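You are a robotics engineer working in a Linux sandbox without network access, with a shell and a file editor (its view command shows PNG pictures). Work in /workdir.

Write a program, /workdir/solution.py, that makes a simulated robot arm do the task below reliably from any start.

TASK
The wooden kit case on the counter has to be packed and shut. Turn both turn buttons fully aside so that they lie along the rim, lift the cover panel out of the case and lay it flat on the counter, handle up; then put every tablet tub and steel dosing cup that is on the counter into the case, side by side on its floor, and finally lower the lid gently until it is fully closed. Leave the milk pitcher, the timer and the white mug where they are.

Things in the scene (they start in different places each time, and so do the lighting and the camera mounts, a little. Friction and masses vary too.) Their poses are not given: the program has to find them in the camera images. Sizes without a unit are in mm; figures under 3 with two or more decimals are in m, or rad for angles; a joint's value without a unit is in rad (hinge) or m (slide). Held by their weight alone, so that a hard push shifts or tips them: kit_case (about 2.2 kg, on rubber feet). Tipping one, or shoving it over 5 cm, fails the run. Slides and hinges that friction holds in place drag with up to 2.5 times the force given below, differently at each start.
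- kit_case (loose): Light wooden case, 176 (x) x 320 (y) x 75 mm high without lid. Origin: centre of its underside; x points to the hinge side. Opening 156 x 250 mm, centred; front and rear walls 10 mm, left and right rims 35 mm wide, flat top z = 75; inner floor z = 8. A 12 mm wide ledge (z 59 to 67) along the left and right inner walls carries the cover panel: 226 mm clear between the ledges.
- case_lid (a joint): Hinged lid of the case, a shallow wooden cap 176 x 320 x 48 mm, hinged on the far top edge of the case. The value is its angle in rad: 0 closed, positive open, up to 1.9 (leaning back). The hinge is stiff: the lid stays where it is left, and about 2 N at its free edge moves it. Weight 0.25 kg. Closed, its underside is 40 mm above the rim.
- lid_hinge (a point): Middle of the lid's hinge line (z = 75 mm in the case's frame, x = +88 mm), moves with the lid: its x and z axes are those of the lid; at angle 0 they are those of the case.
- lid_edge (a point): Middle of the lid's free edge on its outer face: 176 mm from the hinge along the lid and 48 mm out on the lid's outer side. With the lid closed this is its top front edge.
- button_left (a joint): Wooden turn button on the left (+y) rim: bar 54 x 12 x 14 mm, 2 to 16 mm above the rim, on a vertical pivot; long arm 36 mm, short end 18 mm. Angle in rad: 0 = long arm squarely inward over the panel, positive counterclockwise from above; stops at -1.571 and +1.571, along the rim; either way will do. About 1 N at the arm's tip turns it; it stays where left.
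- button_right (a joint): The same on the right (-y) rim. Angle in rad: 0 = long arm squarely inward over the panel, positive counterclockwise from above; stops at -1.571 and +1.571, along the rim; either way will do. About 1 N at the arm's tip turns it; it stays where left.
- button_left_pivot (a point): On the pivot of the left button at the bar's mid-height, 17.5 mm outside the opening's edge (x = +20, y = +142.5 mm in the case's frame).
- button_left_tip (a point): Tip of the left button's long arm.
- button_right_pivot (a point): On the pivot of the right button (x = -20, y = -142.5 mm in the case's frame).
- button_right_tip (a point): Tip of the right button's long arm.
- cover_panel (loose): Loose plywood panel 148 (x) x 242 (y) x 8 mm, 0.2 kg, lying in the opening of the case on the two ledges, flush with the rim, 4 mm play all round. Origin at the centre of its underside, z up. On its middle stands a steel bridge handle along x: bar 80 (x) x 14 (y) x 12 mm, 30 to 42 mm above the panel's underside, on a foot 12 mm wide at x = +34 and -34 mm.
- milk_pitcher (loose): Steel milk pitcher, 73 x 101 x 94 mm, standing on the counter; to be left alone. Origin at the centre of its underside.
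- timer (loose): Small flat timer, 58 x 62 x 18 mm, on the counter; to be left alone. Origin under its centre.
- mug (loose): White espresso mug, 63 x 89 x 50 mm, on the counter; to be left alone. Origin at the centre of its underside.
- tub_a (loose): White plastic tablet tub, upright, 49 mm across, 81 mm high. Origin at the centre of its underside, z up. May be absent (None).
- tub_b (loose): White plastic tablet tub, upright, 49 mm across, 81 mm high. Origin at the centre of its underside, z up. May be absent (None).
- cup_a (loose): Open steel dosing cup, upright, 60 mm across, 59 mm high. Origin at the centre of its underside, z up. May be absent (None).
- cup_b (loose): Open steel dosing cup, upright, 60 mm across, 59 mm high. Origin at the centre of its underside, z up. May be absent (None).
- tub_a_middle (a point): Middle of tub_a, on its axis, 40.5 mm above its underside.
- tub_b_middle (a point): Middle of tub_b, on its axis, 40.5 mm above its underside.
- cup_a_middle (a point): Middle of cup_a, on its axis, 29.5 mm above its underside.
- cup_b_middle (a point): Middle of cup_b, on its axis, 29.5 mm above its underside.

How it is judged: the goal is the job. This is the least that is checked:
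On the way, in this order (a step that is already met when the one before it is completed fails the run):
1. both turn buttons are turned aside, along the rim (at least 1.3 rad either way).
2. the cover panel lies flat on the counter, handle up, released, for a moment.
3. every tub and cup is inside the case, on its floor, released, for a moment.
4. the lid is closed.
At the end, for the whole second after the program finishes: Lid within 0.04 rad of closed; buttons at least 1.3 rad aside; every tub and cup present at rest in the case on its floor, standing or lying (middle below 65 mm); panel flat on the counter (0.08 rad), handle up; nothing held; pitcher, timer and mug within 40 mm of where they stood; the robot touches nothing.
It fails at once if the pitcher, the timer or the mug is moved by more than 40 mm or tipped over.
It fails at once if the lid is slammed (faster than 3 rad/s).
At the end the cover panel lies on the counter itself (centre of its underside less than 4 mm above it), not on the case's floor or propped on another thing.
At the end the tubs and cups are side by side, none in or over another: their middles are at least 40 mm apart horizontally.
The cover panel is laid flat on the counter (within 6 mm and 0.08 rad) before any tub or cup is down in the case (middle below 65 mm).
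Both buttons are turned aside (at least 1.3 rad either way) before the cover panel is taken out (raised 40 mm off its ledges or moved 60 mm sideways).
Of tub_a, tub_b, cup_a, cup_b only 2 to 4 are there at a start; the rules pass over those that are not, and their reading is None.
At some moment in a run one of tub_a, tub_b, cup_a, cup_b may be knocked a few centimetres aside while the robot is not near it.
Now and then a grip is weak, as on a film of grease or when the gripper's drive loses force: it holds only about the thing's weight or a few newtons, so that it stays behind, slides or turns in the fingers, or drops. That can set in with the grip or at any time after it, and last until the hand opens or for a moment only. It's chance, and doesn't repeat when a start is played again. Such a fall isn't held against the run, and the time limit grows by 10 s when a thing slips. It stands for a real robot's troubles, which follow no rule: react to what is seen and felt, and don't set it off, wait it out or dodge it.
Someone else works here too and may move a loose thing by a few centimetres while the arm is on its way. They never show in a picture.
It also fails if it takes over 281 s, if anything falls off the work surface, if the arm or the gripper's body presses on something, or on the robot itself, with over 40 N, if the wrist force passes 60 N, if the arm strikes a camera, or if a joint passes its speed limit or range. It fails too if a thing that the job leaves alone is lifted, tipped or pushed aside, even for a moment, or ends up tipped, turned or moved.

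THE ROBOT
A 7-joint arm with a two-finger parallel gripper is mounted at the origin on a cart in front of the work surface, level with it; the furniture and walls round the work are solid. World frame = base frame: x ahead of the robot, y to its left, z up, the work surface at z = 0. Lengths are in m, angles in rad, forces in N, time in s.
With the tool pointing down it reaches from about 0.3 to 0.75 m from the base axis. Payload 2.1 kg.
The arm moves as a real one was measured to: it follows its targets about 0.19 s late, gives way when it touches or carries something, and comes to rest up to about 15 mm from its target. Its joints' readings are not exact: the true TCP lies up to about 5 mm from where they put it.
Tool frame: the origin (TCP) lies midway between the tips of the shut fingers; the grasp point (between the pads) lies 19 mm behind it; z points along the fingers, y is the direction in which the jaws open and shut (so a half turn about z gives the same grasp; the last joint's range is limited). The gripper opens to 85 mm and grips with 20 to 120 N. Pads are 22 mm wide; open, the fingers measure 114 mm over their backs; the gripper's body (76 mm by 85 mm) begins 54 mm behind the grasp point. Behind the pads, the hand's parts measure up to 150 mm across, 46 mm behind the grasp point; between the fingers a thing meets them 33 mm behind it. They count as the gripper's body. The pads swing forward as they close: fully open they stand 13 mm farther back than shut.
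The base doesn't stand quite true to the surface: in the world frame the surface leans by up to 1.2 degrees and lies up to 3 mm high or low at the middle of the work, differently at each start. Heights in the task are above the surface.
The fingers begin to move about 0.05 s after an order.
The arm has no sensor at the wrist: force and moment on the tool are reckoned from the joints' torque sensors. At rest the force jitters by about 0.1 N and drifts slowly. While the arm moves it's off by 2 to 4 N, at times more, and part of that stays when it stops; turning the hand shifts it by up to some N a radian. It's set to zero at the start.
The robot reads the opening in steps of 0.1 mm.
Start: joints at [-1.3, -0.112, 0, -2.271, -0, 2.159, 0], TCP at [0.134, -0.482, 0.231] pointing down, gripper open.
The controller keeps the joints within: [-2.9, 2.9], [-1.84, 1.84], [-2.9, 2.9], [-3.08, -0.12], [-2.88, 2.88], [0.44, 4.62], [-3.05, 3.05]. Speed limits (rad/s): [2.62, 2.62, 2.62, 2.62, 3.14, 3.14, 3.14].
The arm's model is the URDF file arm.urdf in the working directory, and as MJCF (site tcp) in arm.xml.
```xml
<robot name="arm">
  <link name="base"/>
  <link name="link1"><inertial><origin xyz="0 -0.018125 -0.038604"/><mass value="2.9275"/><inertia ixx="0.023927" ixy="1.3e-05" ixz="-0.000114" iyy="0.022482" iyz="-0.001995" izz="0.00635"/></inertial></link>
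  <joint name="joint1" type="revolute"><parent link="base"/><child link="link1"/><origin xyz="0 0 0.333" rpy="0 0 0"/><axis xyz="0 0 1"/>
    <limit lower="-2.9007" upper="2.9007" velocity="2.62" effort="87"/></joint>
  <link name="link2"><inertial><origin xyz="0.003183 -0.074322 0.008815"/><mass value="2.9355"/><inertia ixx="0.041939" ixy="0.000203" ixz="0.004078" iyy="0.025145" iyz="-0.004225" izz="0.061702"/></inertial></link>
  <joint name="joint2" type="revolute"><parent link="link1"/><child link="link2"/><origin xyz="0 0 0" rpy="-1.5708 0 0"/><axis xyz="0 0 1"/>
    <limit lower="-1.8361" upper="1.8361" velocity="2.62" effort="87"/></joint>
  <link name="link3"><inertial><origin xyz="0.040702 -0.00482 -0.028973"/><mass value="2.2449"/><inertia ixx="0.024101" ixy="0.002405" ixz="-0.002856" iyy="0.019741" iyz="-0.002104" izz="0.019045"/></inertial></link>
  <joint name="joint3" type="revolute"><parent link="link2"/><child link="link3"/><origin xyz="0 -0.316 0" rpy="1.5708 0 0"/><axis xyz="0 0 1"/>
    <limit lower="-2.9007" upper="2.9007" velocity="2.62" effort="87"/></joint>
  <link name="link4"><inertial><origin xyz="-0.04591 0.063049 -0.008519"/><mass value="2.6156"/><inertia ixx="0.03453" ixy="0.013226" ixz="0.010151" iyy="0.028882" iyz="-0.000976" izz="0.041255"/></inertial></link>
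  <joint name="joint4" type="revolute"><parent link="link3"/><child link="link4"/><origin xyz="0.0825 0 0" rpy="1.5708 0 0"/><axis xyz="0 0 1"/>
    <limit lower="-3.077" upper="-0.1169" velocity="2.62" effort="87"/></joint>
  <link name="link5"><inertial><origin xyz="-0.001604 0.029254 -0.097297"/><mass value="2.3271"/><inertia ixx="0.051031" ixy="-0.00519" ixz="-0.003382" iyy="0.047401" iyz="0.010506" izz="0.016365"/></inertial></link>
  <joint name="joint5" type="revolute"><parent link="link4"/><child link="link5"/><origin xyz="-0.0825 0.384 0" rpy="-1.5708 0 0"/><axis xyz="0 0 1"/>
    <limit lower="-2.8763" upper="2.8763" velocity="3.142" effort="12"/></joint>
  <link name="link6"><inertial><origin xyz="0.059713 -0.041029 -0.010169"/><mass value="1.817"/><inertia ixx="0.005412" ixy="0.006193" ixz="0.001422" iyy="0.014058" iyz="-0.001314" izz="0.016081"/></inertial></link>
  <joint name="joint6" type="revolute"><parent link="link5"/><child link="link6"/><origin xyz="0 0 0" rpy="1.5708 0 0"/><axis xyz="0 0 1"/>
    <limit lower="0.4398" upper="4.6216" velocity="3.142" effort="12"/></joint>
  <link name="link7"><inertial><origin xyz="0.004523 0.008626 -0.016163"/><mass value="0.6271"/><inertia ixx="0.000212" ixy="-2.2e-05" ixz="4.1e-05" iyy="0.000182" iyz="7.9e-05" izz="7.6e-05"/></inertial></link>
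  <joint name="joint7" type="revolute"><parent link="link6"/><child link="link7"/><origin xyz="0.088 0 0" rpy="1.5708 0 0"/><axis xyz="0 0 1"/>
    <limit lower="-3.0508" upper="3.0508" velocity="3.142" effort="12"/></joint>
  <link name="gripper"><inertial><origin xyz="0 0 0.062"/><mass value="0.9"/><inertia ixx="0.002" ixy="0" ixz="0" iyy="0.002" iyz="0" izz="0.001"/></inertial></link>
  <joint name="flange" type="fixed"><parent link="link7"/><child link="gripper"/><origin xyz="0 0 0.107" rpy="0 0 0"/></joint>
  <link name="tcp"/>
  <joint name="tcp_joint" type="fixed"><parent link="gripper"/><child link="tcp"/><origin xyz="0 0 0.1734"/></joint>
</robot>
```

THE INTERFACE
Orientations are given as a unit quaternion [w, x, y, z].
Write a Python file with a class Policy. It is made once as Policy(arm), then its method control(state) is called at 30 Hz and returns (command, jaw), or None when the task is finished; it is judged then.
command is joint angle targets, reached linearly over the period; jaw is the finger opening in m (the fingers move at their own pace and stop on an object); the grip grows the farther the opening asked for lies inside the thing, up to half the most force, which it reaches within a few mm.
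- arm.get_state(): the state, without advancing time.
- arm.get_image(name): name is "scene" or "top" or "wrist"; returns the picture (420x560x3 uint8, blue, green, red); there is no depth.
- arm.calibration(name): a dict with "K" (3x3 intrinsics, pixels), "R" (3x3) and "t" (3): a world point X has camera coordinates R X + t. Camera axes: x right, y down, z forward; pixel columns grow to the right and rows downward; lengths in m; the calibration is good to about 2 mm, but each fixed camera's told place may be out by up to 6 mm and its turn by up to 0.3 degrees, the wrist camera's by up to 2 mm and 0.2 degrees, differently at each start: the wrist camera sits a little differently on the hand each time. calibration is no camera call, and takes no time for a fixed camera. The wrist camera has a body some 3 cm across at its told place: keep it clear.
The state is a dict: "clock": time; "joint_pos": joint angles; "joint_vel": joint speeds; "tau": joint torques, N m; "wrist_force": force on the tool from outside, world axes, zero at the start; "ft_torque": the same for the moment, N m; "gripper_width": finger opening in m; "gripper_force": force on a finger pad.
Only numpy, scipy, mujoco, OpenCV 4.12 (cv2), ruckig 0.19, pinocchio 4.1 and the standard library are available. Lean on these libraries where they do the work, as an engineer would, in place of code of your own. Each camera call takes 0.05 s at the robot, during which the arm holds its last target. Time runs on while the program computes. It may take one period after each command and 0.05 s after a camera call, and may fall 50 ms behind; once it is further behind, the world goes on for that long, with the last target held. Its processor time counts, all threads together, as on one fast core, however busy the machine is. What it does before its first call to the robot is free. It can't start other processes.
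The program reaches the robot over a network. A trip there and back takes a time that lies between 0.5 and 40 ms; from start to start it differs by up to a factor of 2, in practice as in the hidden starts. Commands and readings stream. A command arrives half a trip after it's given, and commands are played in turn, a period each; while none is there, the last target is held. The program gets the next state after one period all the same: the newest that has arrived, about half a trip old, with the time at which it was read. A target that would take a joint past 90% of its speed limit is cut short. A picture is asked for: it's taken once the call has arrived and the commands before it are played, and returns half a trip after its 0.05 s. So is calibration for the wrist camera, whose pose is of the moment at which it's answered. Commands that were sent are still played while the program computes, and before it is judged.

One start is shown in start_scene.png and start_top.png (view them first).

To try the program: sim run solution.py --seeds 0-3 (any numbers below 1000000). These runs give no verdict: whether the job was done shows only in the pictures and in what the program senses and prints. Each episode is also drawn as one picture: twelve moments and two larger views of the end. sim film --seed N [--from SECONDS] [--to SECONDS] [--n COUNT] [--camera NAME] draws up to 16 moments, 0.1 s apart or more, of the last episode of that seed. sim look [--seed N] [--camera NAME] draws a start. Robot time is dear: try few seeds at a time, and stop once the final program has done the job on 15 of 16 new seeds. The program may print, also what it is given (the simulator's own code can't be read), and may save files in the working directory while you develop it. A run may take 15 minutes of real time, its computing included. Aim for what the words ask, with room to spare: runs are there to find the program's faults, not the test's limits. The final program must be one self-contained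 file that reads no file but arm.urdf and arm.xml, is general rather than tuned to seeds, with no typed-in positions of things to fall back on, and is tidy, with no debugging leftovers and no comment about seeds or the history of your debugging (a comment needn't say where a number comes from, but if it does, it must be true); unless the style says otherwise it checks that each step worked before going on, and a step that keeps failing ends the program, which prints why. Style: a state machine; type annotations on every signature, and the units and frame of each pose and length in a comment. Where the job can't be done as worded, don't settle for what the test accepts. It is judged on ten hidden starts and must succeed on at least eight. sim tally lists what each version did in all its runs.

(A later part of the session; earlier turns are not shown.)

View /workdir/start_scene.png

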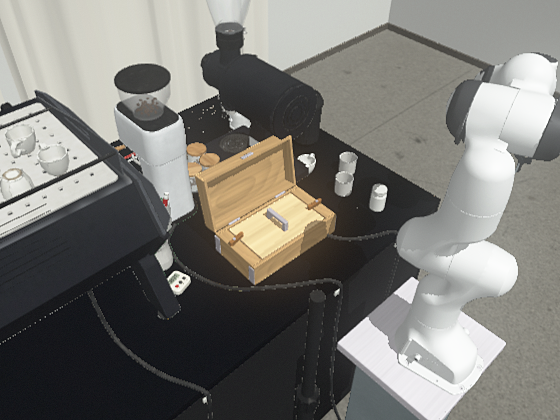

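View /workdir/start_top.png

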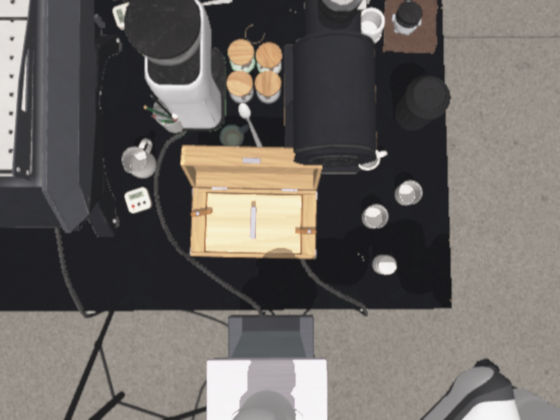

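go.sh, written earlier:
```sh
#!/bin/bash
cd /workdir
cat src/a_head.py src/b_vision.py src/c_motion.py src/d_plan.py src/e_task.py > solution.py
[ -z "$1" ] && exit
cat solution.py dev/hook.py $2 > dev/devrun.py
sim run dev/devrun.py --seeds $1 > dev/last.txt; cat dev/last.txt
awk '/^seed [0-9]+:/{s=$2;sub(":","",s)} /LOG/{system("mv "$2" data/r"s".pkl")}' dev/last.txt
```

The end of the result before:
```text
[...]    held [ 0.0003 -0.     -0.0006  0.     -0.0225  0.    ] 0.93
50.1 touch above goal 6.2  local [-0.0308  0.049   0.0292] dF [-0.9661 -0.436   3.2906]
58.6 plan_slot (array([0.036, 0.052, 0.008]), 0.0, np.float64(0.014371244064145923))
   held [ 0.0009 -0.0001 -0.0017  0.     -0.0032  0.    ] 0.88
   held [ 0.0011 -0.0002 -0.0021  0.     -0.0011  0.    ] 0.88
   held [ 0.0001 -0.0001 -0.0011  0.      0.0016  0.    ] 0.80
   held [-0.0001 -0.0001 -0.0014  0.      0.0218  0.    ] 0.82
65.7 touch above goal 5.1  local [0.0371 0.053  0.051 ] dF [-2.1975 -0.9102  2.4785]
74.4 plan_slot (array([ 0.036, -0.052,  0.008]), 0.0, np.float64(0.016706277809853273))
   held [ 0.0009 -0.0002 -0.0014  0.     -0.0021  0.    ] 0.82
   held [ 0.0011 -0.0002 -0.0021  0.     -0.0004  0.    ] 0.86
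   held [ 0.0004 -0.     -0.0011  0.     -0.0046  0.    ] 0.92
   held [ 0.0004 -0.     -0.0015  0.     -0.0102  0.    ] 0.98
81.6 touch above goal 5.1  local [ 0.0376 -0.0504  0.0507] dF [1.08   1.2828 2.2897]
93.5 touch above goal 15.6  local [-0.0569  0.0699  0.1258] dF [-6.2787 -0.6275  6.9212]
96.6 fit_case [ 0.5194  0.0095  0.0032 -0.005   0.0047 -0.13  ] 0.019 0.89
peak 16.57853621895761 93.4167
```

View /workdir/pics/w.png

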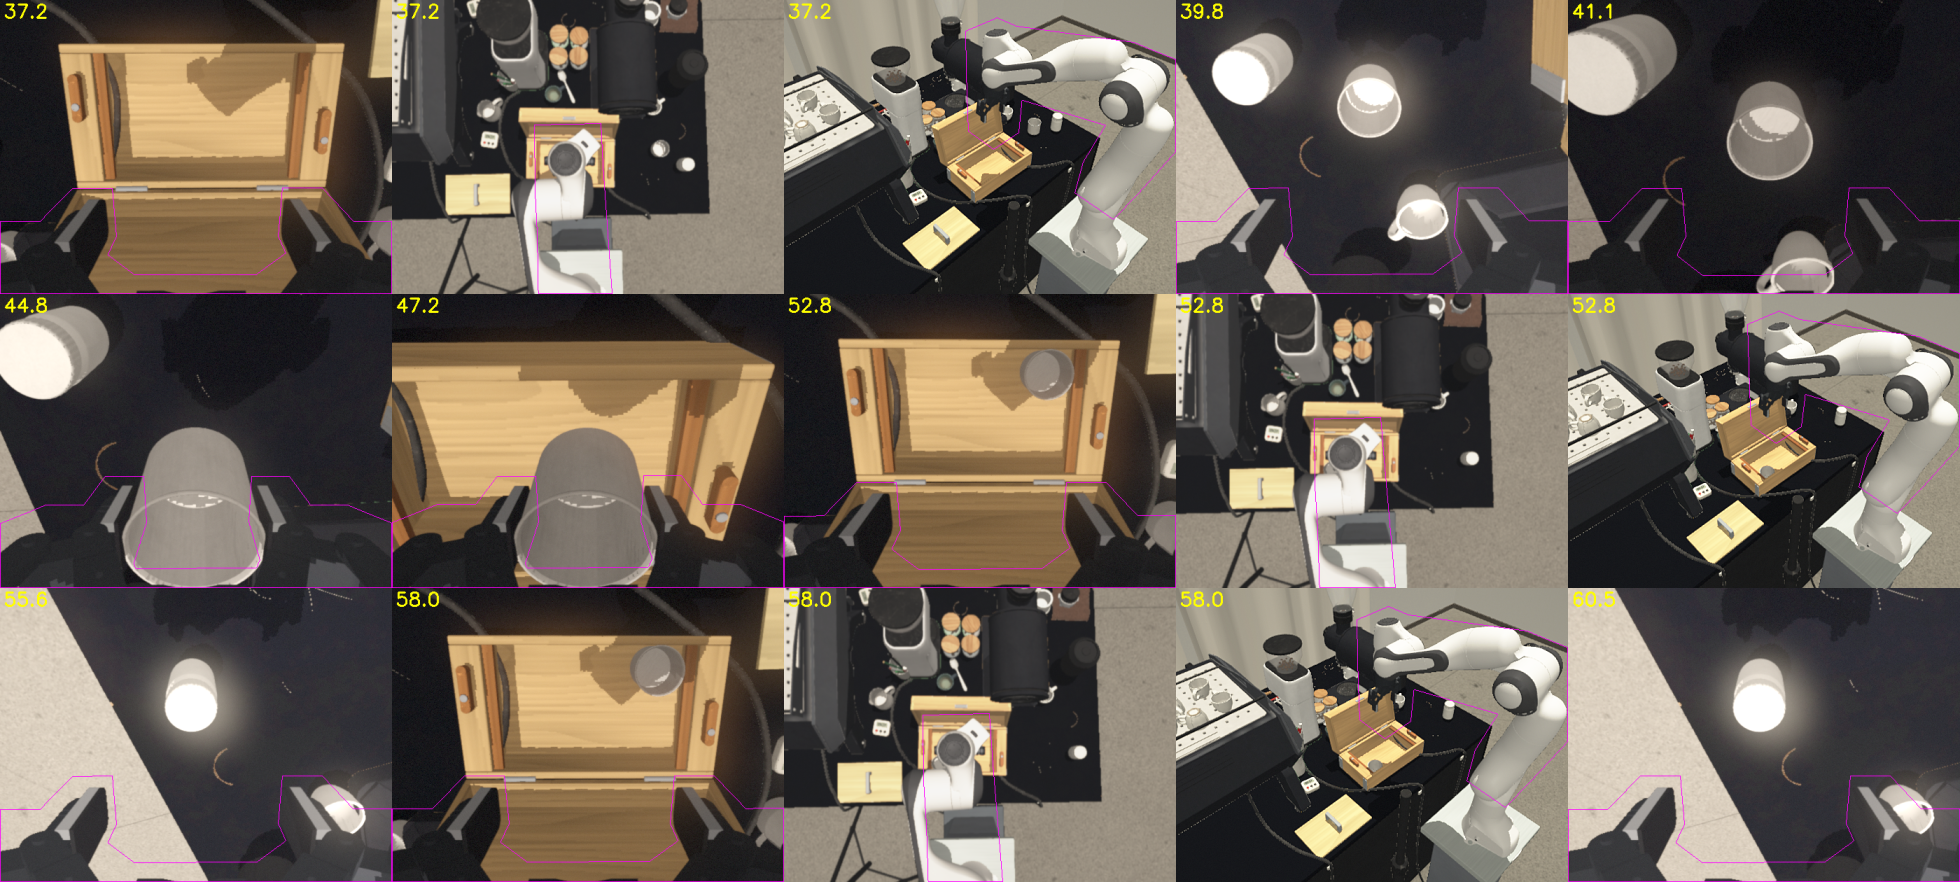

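```bash
cd /workdir; python3 dev/tk.py 2 43.7 44.5 1; cat > dev/col.py <<'E'
from lib import *
np.set_printoptions(precision=2)
L=load(1)
for x in L['views']:
    if x[1]=='wrist' and 55<x[0]<56: print(x[2][165,200:260:3,2],x[2][60:100:3,273,2])
for s in range(5):
    L=load(s)
    for x in L['views']:
        if x[1]=='wrist' and x[10] is not None and x[8][2]>.27 and x[0]>45 and abs(x[8][1])<.1:
            v=lv(x);c=x[10];B,G,R=cv2.split(v.colour);w=(R-B)/(R+10);m=np.zeros(w.shape,np.uint8)
            cv2.fillConvexPoly(m,cv2.convexHull(v.project(to_world(c,box((-.075,.075),(-.11,.11),(.075,)))).astype('i4')),1)
            h=np.histogram(w[m>0],np.arange(-.04,.44,.02))[0];last=h
    print(s,last)
print(np.arange(-.04,.44,.02))
E
python3 dev/col.py
```

```text
43.73 tgt [ -46.6 -310.    22.1] at [ -47.4 -309.9   21.4] F [0.2 0.9 0.9] jaw 84.0 84.0 0.0
43.76 tgt [ -46.6 -310.    22.1] at [ -47.5 -309.8   21.1] F [0.6 0.7 1.4] jaw 50.0 84.0 0.0
43.79 tgt [ -46.6 -310.    22.1] at [ -47.5 -309.8   21. ] F [0.4 0.4 1.7] jaw 50.0 84.0 0.0
43.83 tgt [ -46.6 -310.    22.1] at [ -47.5 -309.8   21. ] F [0.6 1.  2. ] jaw 50.0 84.0 0.0
43.86 tgt [ -46.6 -310.    22.1] at [ -47.5 -309.8   21.1] F [0.3 0.8 1.1] jaw 50.0 80.5 0.0
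43.89 tgt [ -46.6 -310.    22.1] at [ -47.5 -309.8   21.1] F [0.8 0.8 1.4] jaw 50.0 76.2 0.0
43.92 tgt [ -46.6 -310.    22.1] at [ -47.5 -309.8   21.1] F [0.3 0.7 0.9] jaw 50.0 71.7 0.0
43.96 tgt [ -46.6 -310.    22.1] at [ -47.5 -309.8   21.1] F [0.5 0.7 1. ] jaw 50.0 67.1 0.0
43.99 tgt [ -46.6 -310.    22.1] at [ -47.5 -309.8   21.1] F [0.5 0.8 0.6] jaw 50.0 62.3 0.0
44.02 tgt [ -46.6 -310.    22.1] at [ -47.4 -309.9   21.2] F [-5.9  5.2 22.7] jaw 50.0 58.0 59.9
44.06 tgt [ -46.6 -310.    22.1] at [ -46.7 -310.3   22.2] F [0.8 1.  0.1] jaw 50.0 57.9 64.0
44.09 tgt [ -46.6 -310.    22.1] at [ -46.5 -310.3   22.4] F [ 1.3  0.4 -1.1] jaw 50.0 57.9 64.0
44.12 tgt [ -46.6 -310.    22.1] at [ -46.5 -310.3   22.4] F [-0.   0.9 -1.9] jaw 50.0 57.9 64.0
44.16 tgt [ -46.6 -310.    22.1] at [ -46.5 -310.3   22.4] F [ 0.1  1.  -1.8] jaw 50.0 57.9 64.0
44.19 tgt [ -46.6 -310.    22.2] at [ -46.6 -310.3   22.3] F [ 0.5  0.6 -1.7] jaw 50.0 57.9 64.0
44.23 tgt [ -46.6 -310.    22.3] at [ -46.6 -310.3   22.3] F [ 0.3  0.5 -1.6] jaw 50.0 57.9 64.0
44.26 tgt [ -46.6 -309.9   22.7] at [ -46.6 -310.3   22.2] F [ 0.4  0.8 -1.8] jaw 50.0 57.9 64.0
44.29 tgt [ -46.6 -309.9   23.3] at [ -46.7 -310.3   22.2] F [ 0.5  0.5 -1.5] jaw 50.0 57.9 64.0
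44.33 tgt [ -46.6 -309.9   24.4] at [ -46.7 -310.3   22.1] F [ 0.   0.6 -1.5] jaw 50.0 57.9 64.0
44.36 tgt [ -46.6 -309.9   26.1] at [ -46.7 -310.3   22.1] F [ 0.2  0.6 -1.3] jaw 50.0 57.9 64.0
44.39 tgt [ -46.6 -309.9   28.4] at [ -46.7 -310.3   22.1] F [-0.1  0.8 -1.5] jaw 50.0 57.9 64.0
44.42 tgt [ -46.6 -309.8   31.3] at [ -46.6 -310.3   22.2] F [-0.5  0.4 -1.4] jaw 50.0 57.9 64.0
44.46 tgt [ -46.6 -309.8   34.9] at [ -46.5 -310.2   22.6] F [-0.2  0.4 -1.3] jaw 50.0 57.9 64.1
44.49 tgt [ -46.6 -309.7   39. ] at [ -46.3 -310.    23.3] F [-0.5 -0.4 -1.4] jaw 50.0 57.9 64.1
[ 76  82  83  88  91  95 101 108 115 114 120 125 248 255 255 255 255 255 255 255] [ 56  57  57  57  61  67  69  72  74  71  79  83  89 101]
0 [    0     1    29  4760  9551   855   300   238   163   157   165   178   140   140   143   165   153   279   960  7867  1762 15128  1592]
1 [    0     0     0     0     0     0     0    76   605  1649  1062   738   565   232   186   117    99    84    74    65    75  1948 20564]
2 [   0    0    0   12 4690 7540 2645  393  253  167  135  121  113  137  166  148  142  142  177  421 3957 5909 1949]
3 [    0     0     0     0  1402  7040  2376   376   218   172   137   123   121    93   126   154   191   221  4865  2552   607 15345  8776]
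4 [    0   224   691  1318  2280  2241  2157  1725   683   212   150   130   123   129   144   341   504   940  1085  1783  6495  4970 13930]
[-0.04 -0.02  0.    0.02  0.04  0.06  0.08  0.1   0.12  0.14  0.16  0.18  0.2   0.22  0.24  0.26  0.28  0.3   0.32  0.34  0.36  0.38  0.4   0.42]
```

```bash
cd /workdir; PYTHONPATH=dev python3 - <<'E'
from ed import ed
ed('a_head.py',("import least_squares","import least_squares, linear_sum_assignment"))
ed('b_vision.py',
("        wood = ramp(warmth, 0.15, 0.22)\n","        wood = ramp(warmth + 0.08 * ramp(red, 180, 240), 0.23, 0.30)     # highlights bleach wood\n"),
("    clarity = ramp(inside - outside, 15, 55) * ramp(outside, 150, 90) *","    glare = 25 * ramp(inside, 180, 255)\n    clarity = ramp(inside - outside, 15, 55) * ramp(outside - glare, 150, 90) *"),
(('def pale_blobs','def fit_item'),'''def pale_blobs(view: View, height: float) -> list[tuple[Array, float]]:
    """Centre (px) and radius (m, if at that world height) of each thick pale patch in a picture.

    The low threshold finds things in shadow, the high ones things in a halo of glare.
    """
    blobs: list[tuple[Array, float]] = []
    for threshold in (80, 125, 170):
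        mask = ndimage.binary_fill_holes((view.maps[Finish.PALE] > threshold) & (view.hidden == 0))
        depth = cv2.distanceTransform(np.pad(mask.astype(np.uint8), 1), cv2.DIST_L2, 5)[1:-1, 1:-1]
        ridge = cv2.GaussianBlur(depth, (0, 0), 2.0)
        rows, columns = np.nonzero((ridge == cv2.dilate(ridge, np.ones((5, 5)))) & (depth > 3))
        for index in np.argsort(-depth[rows, columns]):
            pixel = np.array([columns[index], rows[index]], float)
            scale = view.scale(view.lift(pixel, height))
            radius = depth[rows[index], columns[index]] / scale
            new = all(np.linalg.norm(pixel - p) > min(1.4 * r, 0.042) * scale for p, r in blobs)
            if new and 0.015 < radius < 0.045:
                blobs.append((pixel, radius))
    return blobs


'''))
ed('d_plan.py',
('''    row = 0.037 if grasp.kind is TUB else -0.032
    detour = np.hypot(slots[:, 0] - row, np.abs(slots[:, 1]) - 0.052) - 0.01 * slots[:, 1]
''','''    detour = off_slot(grasp.kind, slots) - 0.01 * slots[:, 1]
'''),
('''def plan_slot''','''def off_slot(kind: Kind, points: Array) -> Array:
    """How far (m) case-frame points are from the usual places: cups in front, the taller tubs behind."""
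    return np.hypot(points[..., 0] - (0.037 if kind is TUB else -0.032), np.abs(points[..., 1]) - 0.052)


def plan_slot'''),
(" Cups go in front and the taller tubs behind, if there is room.",""))
ed('e_task.py',
(('''        slot, yaw, gap = plan_slot(self.case, grasp, self.stowed)''','''        yield from self.carry([raised(robot.target, entry'''),'''        slot, _, _ = plan_slot(self.case, grasp, self.stowed)
        beside = [-0.025, -np.copysign(0.045, slot[1]), CLEAR_Z]     # from here the slot is in view
        entry = resting_pose(grasp, to_world(self.case.pose, beside), self.case.pose[5])
'''),
('''        self.track_case(view)
        yield from self.set_down(to_world(self.case.pose, slot), self.case.pose[5] + yaw)
''','''        self.track_case(view)
        self.track_stowed(view)
        slot, yaw, _ = plan_slot(self.case, grasp, self.stowed)
        yield from self.set_down(to_world(self.case.pose, slot), self.case.pose[5] + yaw)
'''),
('''    def ground(''','''    def track_stowed(self, view: View) -> None:
        """Follow the stowed items that a wrist picture shows, in case one has been knocked."""
        seen = [identify([view], pixel, self.ground(point)) for pixel, point, _ in self.patches(view)
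                if self.case.surrounds(point)]
        seen = [item for item in seen if item.score > LIKELY]
        if seen and self.stowed:
            moves = np.array([[np.linalg.norm(new.pose[:2] - old.pose[:2]) + (new.kind is not old.kind)
                               for old in self.stowed] for new in seen])
            for new, old in zip(*linear_sum_assignment(moves)):
                if moves[new, old] < 0.1:
                    self.stowed[old] = seen[new]

    def ground('''),
('''        if misplaced or loose:
            self.item = (misplaced + loose)[0]
            return State.PICK_ITEM
''','''        if misplaced or loose:
            self.item = misplaced[0] if misplaced else self.make_room(loose[0])
            return State.PICK_ITEM
'''),
('''    def sort_contents''','''    def make_room(self, item: Item) -> Item:
        """The item itself if there is room for it, else a stray in the case to set right first."""
        walls = case_columns(self.case)
        if plan_slot(self.case, plan_grasp(item, walls), self.stowed)[2] > 0.001:
            return item
        strays = []
        for stray in self.stowed:
            rest = [other for other in self.stowed if other is not stray]
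            grasp = plan_grasp(stray, walls + [item_column(other) for other in rest])
            slot, _, gap = plan_slot(self.case, grasp, rest)
            gain = off_slot(stray.kind, to_local(self.case.pose, stray.pose[:3])) - off_slot(stray.kind, slot)
            if grasp.gap > 0.0 and gap > 0.001 and gain > 0.015:
                strays.append((gain, stray, rest))
        if strays:
            _, item, self.stowed = max(strays, key=lambda option: option[0])
        return item

    def sort_contents'''),
('''            yield from self.touch_down(raised(goal, goal[2] - 0.008), 3.5)
''','''            yield from self.touch_down(raised(goal, goal[2] - 0.008), 3.5)
        if robot.pose[2] - goal[2] > 0.02 and not self.lost() and not self.grasp.blocked:
            self.grasp.blocked = True
            raise Setback(f"something is in the {self.grasp.kind.name}'s way")
'''))
ed('d_plan.py',("nearest obstacle\n","nearest obstacle\n    blocked: bool = False   # whether setting the item down has been given up once already\n"))
E
dev/go.sh; cat > dev/replay.py <<'E'
from lib import *
P=Policy(None)
for s in sys.argv[1:]:
    L=load(s);print('seed',s)
    for x in L['views']:
        if x[1]=='wrist' and x[0]>36:
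            v=lv(x);P.case=Case(x[10][:6],x[10][6])
            if x[9]<.064: continue
            o=[identify([v],p,P.ground(X)) for p,X,r in P.patches(v)]
            print(' %.1f'%x[0],' | '.join('%s%s %.2f %.2f %.2f'%(i.kind.name,'' if i.upright else '-L',*i.pose[:2],i.score) for i in o))
E
OMP_NUM_THREADS=1 python3 dev/replay.py 1 2 4 | cut -c1-200; dev/go.sh 5-8
```

```text
seed 1
 37.2 
 39.8 cup 0.53 -0.31 1.00 | tub-L 0.57 -0.52 0.37 | tub 0.47 -0.40 1.00 | cup-L 0.70 -0.28 0.41
 41.1 tub 0.47 -0.40 1.00 | cup 0.53 -0.31 1.00 | cup-L 0.70 -0.29 0.79
 52.8 cup 0.44 0.11 1.00
 55.6 tub 0.47 -0.40 0.83
 58.0 cup 0.44 0.11 1.00
 60.5 tub 0.47 -0.40 0.83
 62.9 cup 0.44 0.11 1.00
 65.5 tub 0.47 -0.40 0.83
 67.9 cup 0.44 0.11 1.00
 70.4 tub-L 0.68 -0.25 0.12 | tub 0.47 -0.40 0.83
 72.9 cup 0.44 0.11 1.00
 75.4 cup-L 0.68 -0.25 0.09 | tub 0.47 -0.40 0.84
 77.8 cup 0.44 0.11 1.00
 80.5 tub-L 0.68 -0.25 0.13 | tub 0.47 -0.40 0.84
seed 2
 36.4 tub-L 0.26 0.30 0.48 | tub-L 0.26 0.32 0.67 | tub-L 0.26 0.01 0.58 | tub-L 0.26 0.41 0.47 | cup-L 0.25 0.08 0.36
 38.1 
 40.4 tub-L 0.42 -0.51 0.34 | cup 0.39 -0.31 1.00 | cup 0.51 -0.31 0.98 | tub 0.46 -0.38 1.00 | tub 0.59 -0.38 1.00
 41.7 cup 0.39 -0.30 0.95 | cup 0.51 -0.31 0.98 | tub 0.47 -0.38 1.00
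 53.0 cup 0.44 -0.05 1.00
 55.4 tub-L 0.55 -0.52 0.34 | cup 0.51 -0.31 1.00 | tub 0.46 -0.38 1.00 | tub 0.59 -0.39 1.00 | tub-L 0.72 -0.27 0.46
 56.9 tub 0.46 -0.38 1.00 | cup 0.51 -0.31 0.95 | tub 0.61 -0.39 1.00
 69.2 cup 0.43 -0.03 0.99 | cup 0.46 0.04 0.95
 71.6 tub 0.46 -0.38 1.00 | tub 0.61 -0.39 1.00
 72.8 tub-L 0.45 -0.52 0.36 | tub 0.46 -0.38 1.00 | tub 0.61 -0.39 1.00
 85.1 cup 0.43 -0.03 1.00 | cup 0.46 0.04 0.95 | tub 0.52 0.04 1.00
 87.8 tub 0.61 -0.39 1.00 | tub-L 0.72 -0.27 0.33
 89.1 tub-L 0.60 -0.52 0.34 | tub 0.61 -0.39 1.00 | cup-L 0.71 -0.27 0.67
 101.1 cup 0.43 -0.03 1.00 | cup 0.46 0.04 0.93 | tub 0.52 0.04 1.00 | tub 0.51 -0.06 1.00
 102.1 cup 0.43 -0.03 0.97 | cup 0.46 0.04 0.97 | tub 0.52 0.04 1.00 | tub 0.51 -0.06 1.00
 102.1 cup 0.43 -0.03 0.95 | cup 0.46 0.04 0.96 | tub 0.51 -0.06 1.00 | tub 0.52 0.04 1.00
 113.1 tub-L 0.43 -0.52 0.35 | cup-L 0.25 -0.18 0.53 | cup-L 0.25 -0.09 0.40
 113.1 tub-L 0.43 -0.52 0.35 | cup-L 0.25 -0.18 0.55 | cup-L 0.25 -0.09 0.42
seed 4
 37.3 
 39.8 tub 0.57 -0.38 1.00 | cup 0.46 -0.38 1.00 | tub 0.40 -0.31 0.99
 41.0 cup 0.46 -0.38 1.00 | tub-L 0.44 -0.51 0.42 | tub 0.40 -0.30 1.00 | tub 0.57 -0.38 1.00
 52.8 cup 0.50 0.06 1.00
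 55.3 tub 0.40 -0.30 1.00 | tub-L 0.42 -0.51 0.37 | tub 0.57 -0.38 0.96
 56.5 tub 0.40 -0.30 1.00
 68.3 cup 0.50 0.06 1.00 | tub 0.56 0.05 1.00
 71.0 tub 0.57 -0.38 0.99 | tub-L 0.72 -0.25 0.13 | cup-L 0.69 -0.28 0.39
 72.3 tub 0.57 -0.38 1.00 | tub-L 0.56 -0.51 0.40
 84.2 cup 0.50 0.06 1.00 | tub 0.55 -0.05 1.00 | tub 0.56 0.05 1.00
 85.2 cup 0.50 0.06 1.00 | tub 0.55 -0.05 1.00 | tub 0.56 0.05 1.00
 85.2 cup 0.50 0.06 1.00 | tub 0.55 -0.05 1.00 | tub 0.56 0.05 1.00
 96.6 cup-L 0.25 -0.44 0.48 | tub-L 0.48 -0.52 0.56 | cup-L 0.25 -0.23 0.52
 96.6 cup-L 0.25 -0.44 0.50 | tub-L 0.48 -0.52 0.51 | cup-L 0.25 -0.23 0.53
seed 5: ran (84.23 s, 2.56 s of it while the program computed)
  peaks (forces smoothed over 0.04 s; joint_speed as a share of its limit): {'wrist_N': 10.08, 'joint_speed': 0.64}; upsets: ['cup_b knocked at 61.6 s']
  printed:
       3.3 s  found the case and tub, tub
      22.4 s  buttons at 1.57 and 1.57 rad
      35.4 s  the panel lies flat on the counter
      51.6 s  set a tub down in the case
      68.6 s  set a tub down in the case
      70.9 s  2 items are in the case, none on the counter
      82.5 s  done: 2 items packed, lid closed
    LOG /workdir/data/run_3465424934.pkl
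seed 6: ran (106.34 s, 2.52 s of it while the program computed)
  peaks (forces smoothed over 0.04 s; joint_speed as a share of its limit): {'wrist_N': 17.42, 'joint_speed': 0.41}; upsets: ['tub_a knocked at 20.4 s']
  printed:
       3.2 s  found the case and tub, tub
      23.4 s  buttons at 1.58 and 1.57 rad
      36.5 s  the panel lies flat on the counter
      52.2 s  set a tub down in the case
      68.2 s  set a tub down in the case
      70.5 s  2 items are in the case, none on the counter
      80.3 s  CLOSE_LID: bumped into something
      87.4 s  CLOSE_LID: bumped into something
      94.5 s  CLOSE_LID: bumped into something
     104.6 s  done: 2 items packed, lid closed
    LOG /workdir/data/run_3492543407.pkl
seed 7: ran (70.36 s, 1.62 s of it while the program computed)
  peaks (forces smoothed over 0.04 s; joint_speed as a share of its limit): {'wrist_N': 10.32, 'joint_speed': 0.38}; upsets: ['tub_b knocked at 31.2 s']
  printed:
       3.2 s  found the case and tub
      23.4 s  buttons at 1.56 and 1.56 rad
      36.4 s  the panel lies flat on the counter
      53.9 s  set a tub down in the case
      56.3 s  1 items are in the case, none on the counter
      68.7 s  done: 1 items packed, lid closed
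    LOG /workdir/data/run_3447772053.pkl
seed 8: ran (103.72 s, 2.98 s of it while the program computed)
  peaks (forces smoothed over 0.04 s; joint_speed as a share of its limit): {'wrist_N': 14.5, 'joint_speed': 0.62}; upsets: ['cup_a knocked at 16.1 s', 'tub_a was moved 16 mm at 59.8 s']
  printed:
       3.3 s  found the case and tub, tub
      23.1 s  buttons at 1.57 and 1.59 rad
      36.0 s  the panel lies flat on the counter
      53.6 s  set a cup down in the case
      71.0 s  set a tub down in the case
      87.9 s  set a tub down in the case
      90.2 s  3 items are in the case, none on the counter
     102.0 s  done: 3 items packed, lid closed
    LOG /workdir/data/run_3488696275.pkl
seed 5 drawn, picture: /workdir/pics/film_30_5.png
seed 6 drawn, picture: /workdir/pics/film_30_6.png
seed 7 drawn, picture: /workdir/pics/film_30_7.png
seed 8 drawn, picture: /workdir/pics/film_30_8.png
4 run
```

```bash
cd /workdir; cat > dev/t2.py <<'E'
from lib import *
ims=[]
for s in (5,6,7,8):
    L=load(s);top=lv(L['views'][0]);k=6
    im=cv2.resize(top.image,None,fx=k,fy=k,interpolation=cv2.INTER_CUBIC);mp=cv2.resize(cv2.cvtColor(top.maps[Finish.PALE].astype('u1'),cv2.COLOR_GRAY2BGR),None,fx=k,fy=k)
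    for p,r in pale_blobs(top,.05):
        X=top.lift(p,.05)
        if X[1]<-.2 and .3<X[0]<.72:
            f=[fit_resting(kk,[top],p,0.) for kk in(TUB,CUP)];print(s,X,r,[i.score for i in f]);draw(im,top,[f[1].corners],k=k)
    ims+=[im[160*k:290*k,350*k:430*k]]
tile(ims,4)
E
python3 dev/t2.py; python3 dev/tk.py 6 77 81 3; python3 dev/lib.py 6 70 105 >/tmp/o; grep -v v2t /tmp/o|cut -c1-150; python3 dev/t2.py >/dev/null
```

View /workdir/pics/w.png

```text
5 [ 0.3905 -0.3013  0.05  ] 0.03139968346571179 [0.5, 0.7692307692307693]
5 [ 0.467 -0.396  0.05 ] 0.03149319609976029 [0.5652173913043478, 0.7692307692307693]
5 [ 0.5005 -0.3003  0.05  ] 0.026856373818853342 [1.0, 0.28]
5 [ 0.5705 -0.3716  0.05  ] 0.026451764410828485 [1.0, 0.23076923076923078]
6 [ 0.5862 -0.3702  0.05  ] 0.03185592323050433 [0.5652173913043478, 0.6538461538461539]
6 [ 0.5155 -0.302   0.05  ] 0.02754685892602141 [1.0, 0.44]
6 [ 0.413  -0.3189  0.05  ] 0.026372681142931884 [1.0, 0.4230769230769231]
6 [ 0.6974 -0.3053  0.05  ] 0.01548660862883053 [0.17391304347826086, 0.19230769230769232]
7 [ 0.531  -0.3078  0.05  ] 0.03218224366176888 [0.5217391304347826, 0.6538461538461539]
7 [ 0.5741 -0.3927  0.05  ] 0.02606706759677326 [1.0, 0.48148148148148145]
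8 [ 0.3923 -0.3124  0.05  ] 0.03143332114031363 [0.5652173913043478, 0.6538461538461539]
8 [ 0.5772 -0.3931  0.05  ] 0.027035784815162923 [1.0, 0.48148148148148145]
8 [ 0.4576 -0.408   0.05  ] 0.026830567654851742 [1.0, 0.4074074074074074]
77.07 tgt [ 34.9  70.2 225.2] at [ 44.6  69.9 229.7] F [-0.8 -0.4 -1. ] jaw 0.0 0.0 1.0
77.17 tgt [ 27.6  70.1 221.8] at [ 37.1  69.9 227.2] F [-1.1 -1.1 -1.3] jaw 0.0 0.0 0.9
77.27 tgt [ 20.6  70.1 218.1] at [ 29.6  69.9 224.2] F [-0.2 -0.9 -0.6] jaw 0.0 0.0 0.9
77.37 tgt [ 13.7  70.1 214.1] at [ 22.4  69.9 220.8] F [-0.8 -0.5 -0.7] jaw 0.0 0.0 0.9
77.47 tgt [  7.   70.1 209.7] at [ 15.3  69.9 217. ] F [-1.8  0.6 -0.4] jaw 0.0 0.0 0.9
77.57 tgt [  0.5  70.1 205. ] at [  8.5  69.9 212.8] F [-1.1 -1.2 -0.9] jaw 0.0 0.0 0.8
77.67 tgt [ -5.7  70.1 200. ] at [  1.8  69.9 208.2] F [-1.2 -0.2  0.5] jaw 0.0 0.0 0.8
77.77 tgt [-11.7  70.  194.6] at [ -4.6  69.9 203.3] F [-1.1 -0.8  0.1] jaw 0.0 -0.0 0.8
77.87 tgt [-17.3  70.  189. ] at [-10.8  69.9 198. ] F [-1.5 -0.5 -0.5] jaw 0.0 -0.0 0.8
77.97 tgt [-22.7  70.  183.1] at [-16.6  69.9 192.6] F [-1.2 -0.4  0.9] jaw 0.0 -0.0 0.8
78.07 tgt [-27.8  70.  177. ] at [-22.2  70.  186.8] F [-1.8  1.1 -0.5] jaw 0.0 -0.0 0.8
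78.17 tgt [-32.6  70.  170.6] at [-27.5  70.  180.7] F [-1.7 -1.   0.9] jaw 0.0 -0.0 0.8
78.27 tgt [-37.1  70.  164. ] at [-32.7  70.  173.9] F [-3.5 -0.7  1.7] jaw 0.0 -0.0 1.0
78.37 tgt [-41.2  70.  157.1] at [-37.6  70.  167.2] F [-2.9  0.4  0.1] jaw 0.0 -0.0 0.8
78.47 tgt [-45.   70.  150.1] at [-41.7  70.1 160.8] F [-0.9 -0.2  0.7] jaw 0.0 -0.0 0.7
78.57 tgt [-48.5  69.9 142.9] at [-45.5  70.1 154.2] F [-2.8  0.3  0.5] jaw 0.0 -0.0 0.7
78.67 tgt [-51.5  69.9 135.6] at [-49.1  70.1 147.1] F [-2.9 -0.6  1.1] jaw 0.0 -0.0 0.7
78.77 tgt [-53.8  69.9 129.4] at [-52.4  70.2 139.7] F [-3.1 -0.2  2. ] jaw 0.0 -0.0 0.7
78.87 tgt [-55.   69.9 126. ] at [-55.2  70.2 132.6] F [-2.5  0.9  0.8] jaw 0.0 -0.0 0.7
78.97 tgt [-55.3  69.9 125.2] at [-57.   70.1 127.4] F [-1.8 -0.1  1.6] jaw 0.0 -0.0 0.7
79.07 tgt [-55.3  69.9 125.2] at [-57.3  70.2 125.8] F [-6.2 -0.4  4.9] jaw 0.0 -0.0 2.7
79.17 tgt [-55.3  69.9 124.8] at [-57.3  70.2 125.8] F [-6.3 -0.4  5. ] jaw 0.0 -0.0 2.7
79.27 tgt [-55.3  69.9 123.3] at [-57.3  70.2 125.8] F [-6.4 -0.5  5. ] jaw 0.0 -0.0 2.7
79.37 tgt [-55.3  69.9 121. ] at [-57.4  70.2 125.7] F [-6.8 -0.8  5.9] jaw 0.0 -0.0 3.3
79.47 tgt [-55.3  69.9 118.5] at [-57.3  70.2 125.7] F [-8.  -1.   7.8] jaw 0.0 -0.0 4.3
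79.57 tgt [-55.3  69.9 116. ] at [-57.3  70.2 125.6] F [-9.6 -1.1  9.5] jaw 0.0 -0.0 5.1
79.67 tgt [-57.3  70.2 125.5] at [-57.3  70.2 125.5] F [-11.6  -1.4  13. ] jaw 0.0 -0.0 6.7
79.77 tgt [-57.3  70.2 125.5] at [-57.2  70.3 125.8] F [-9.1 -0.8  7.4] jaw 0.0 -0.0 3.6
79.87 tgt [-57.3  70.2 126.1] at [-57.4  70.3 126. ] F [-6.  -0.5  2.5] jaw 0.0 -0.0 1.1
79.97 tgt [-57.3  70.2 129.5] at [-57.4  70.2 126. ] F [-5.2 -0.1  2.5] jaw 0.0 -0.0 1.2
80.07 tgt [-57.4  70.3 139. ] at [-58.2  69.9 126.5] F [-4.1 -0.4 -1. ] jaw 0.0 0.0 0.0
80.17 tgt [-57.5  70.3 156. ] at [-60.1  69.2 130.2] F [-5.1 -0.6 -1.2] jaw 0.0 0.0 0.0
80.27 tgt [-61.7  68.8 141.3] at [-61.7  68.8 141.3] F [-3.9 -1.  -2. ] jaw 0.0 0.0 0.0
80.37 tgt [-61.7  68.8 141.3] at [-62.1  68.8 160.2] F [-5.  -0.8 -1. ] jaw 0.0 0.0 0.0
80.47 tgt [-61.7  68.8 141.3] at [-60.1  69.3 169.5] F [-3.6 -1.   3.8] jaw 0.0 0.0 0.0
80.57 tgt [-61.7  68.8 141.3] at [-64.8  68.7 156. ] F [-4.3 -0.5 -0.1] jaw 85.0 0.0 0.0
80.67 tgt [-61.5  68.6 141.8] at [-69.5  68.4 139.9] F [-3.8 -1.1 -1.1] jaw 85.0 3.5 0.0
80.77 tgt [-60.3  67.3 144.6] at [-70.3  68.6 130. ] F [-4.4 -0.7 -1.6] jaw 85.0 18.3 0.0
80.87 tgt [-56.9  63.5 152.4] at [-69.3  68.1 127.1] F [-3.4 -0.1 -1.8] jaw 85.0 33.2 0.0
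80.97 tgt [-50.8  56.7 166.6] at [-64.5  65.6 132.8] F [-6.5  0.4 -1.4] jaw 85.0 48.2 0.0
70.5 fit_case [ 0.498  -0.0023  0.0031  0.0025  0.0074 -0.0457] 1.805 1.00
70.5 identify v1w tub [ 0.5343 -0.057   0.052   0.      0.      0.    ] 1.00
70.5 identify v1w tub [0.5373 0.048  0.052  0.     0.     0.    ] 1.00
70.5 report >>>>>> 2 items are in the case, none on the counter
71.6 fit_case [ 0.4979 -0.0023  0.0031  0.0025  0.0074 -0.0461] 1.805 1.00
71.6 fit_case [ 0.498  -0.0023  0.0031  0.0025  0.0074 -0.0436] 1.787 0.90
79.8 touch above goal 15.6  local [-0.0571  0.0704  0.1258] dF [-6.4984 -0.6377  9.2545]
80.2 report >>>>>> CLOSE_LID: bumped into something
81.9 fit_case [ 0.496  -0.0022  0.0031  0.0025  0.0074 -0.0463] 1.787 0.49
81.9 fit_case [ 0.4952 -0.0187  0.0031  0.0025  0.0074 -0.046 ] 1.787 0.48
81.9 fit_case [ 0.496  -0.0019  0.0031  0.0025  0.0074 -0.0453] 1.787 0.39
81.9 fit_case [ 0.4979 -0.0018  0.0031  0.0025  0.0074 -0.0449] 0.014 0.89
87.0 touch above goal 15.7  local [-0.055   0.0707  0.1259] dF [-4.0738  0.5519  5.7593]
87.4 report >>>>>> CLOSE_LID: bumped into something
89.0 fit_case [ 0.4979 -0.0019  0.0031  0.0025  0.0074 -0.0456] 0.014 1.00
89.0 fit_case [ 0.4979 -0.0018  0.0031  0.0025  0.0074 -0.0448] 0.014 0.90
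94.0 touch above goal 15.7  local [-0.0549  0.0706  0.1259] dF [-2.9921  0.3468  7.0536]
94.4 report >>>>>> CLOSE_LID: bumped into something
96.1 fit_case [ 0.4979 -0.0019  0.0031  0.0025  0.0074 -0.0456] 0.014 1.00
96.1 fit_case [ 0.4979 -0.0018  0.0031  0.0025  0.0074 -0.0449] 0.013 0.89
101.1 touch above goal 15.7  local [-0.0549  0.0705  0.1259] dF [-3.0709  0.3754  6.1027]
104.6 fit_case [ 0.4966 -0.0011  0.0031  0.0025  0.0074 -0.0403] 0.018 0.89
104.6 report >>>>>> done: 2 items packed, lid closed
```

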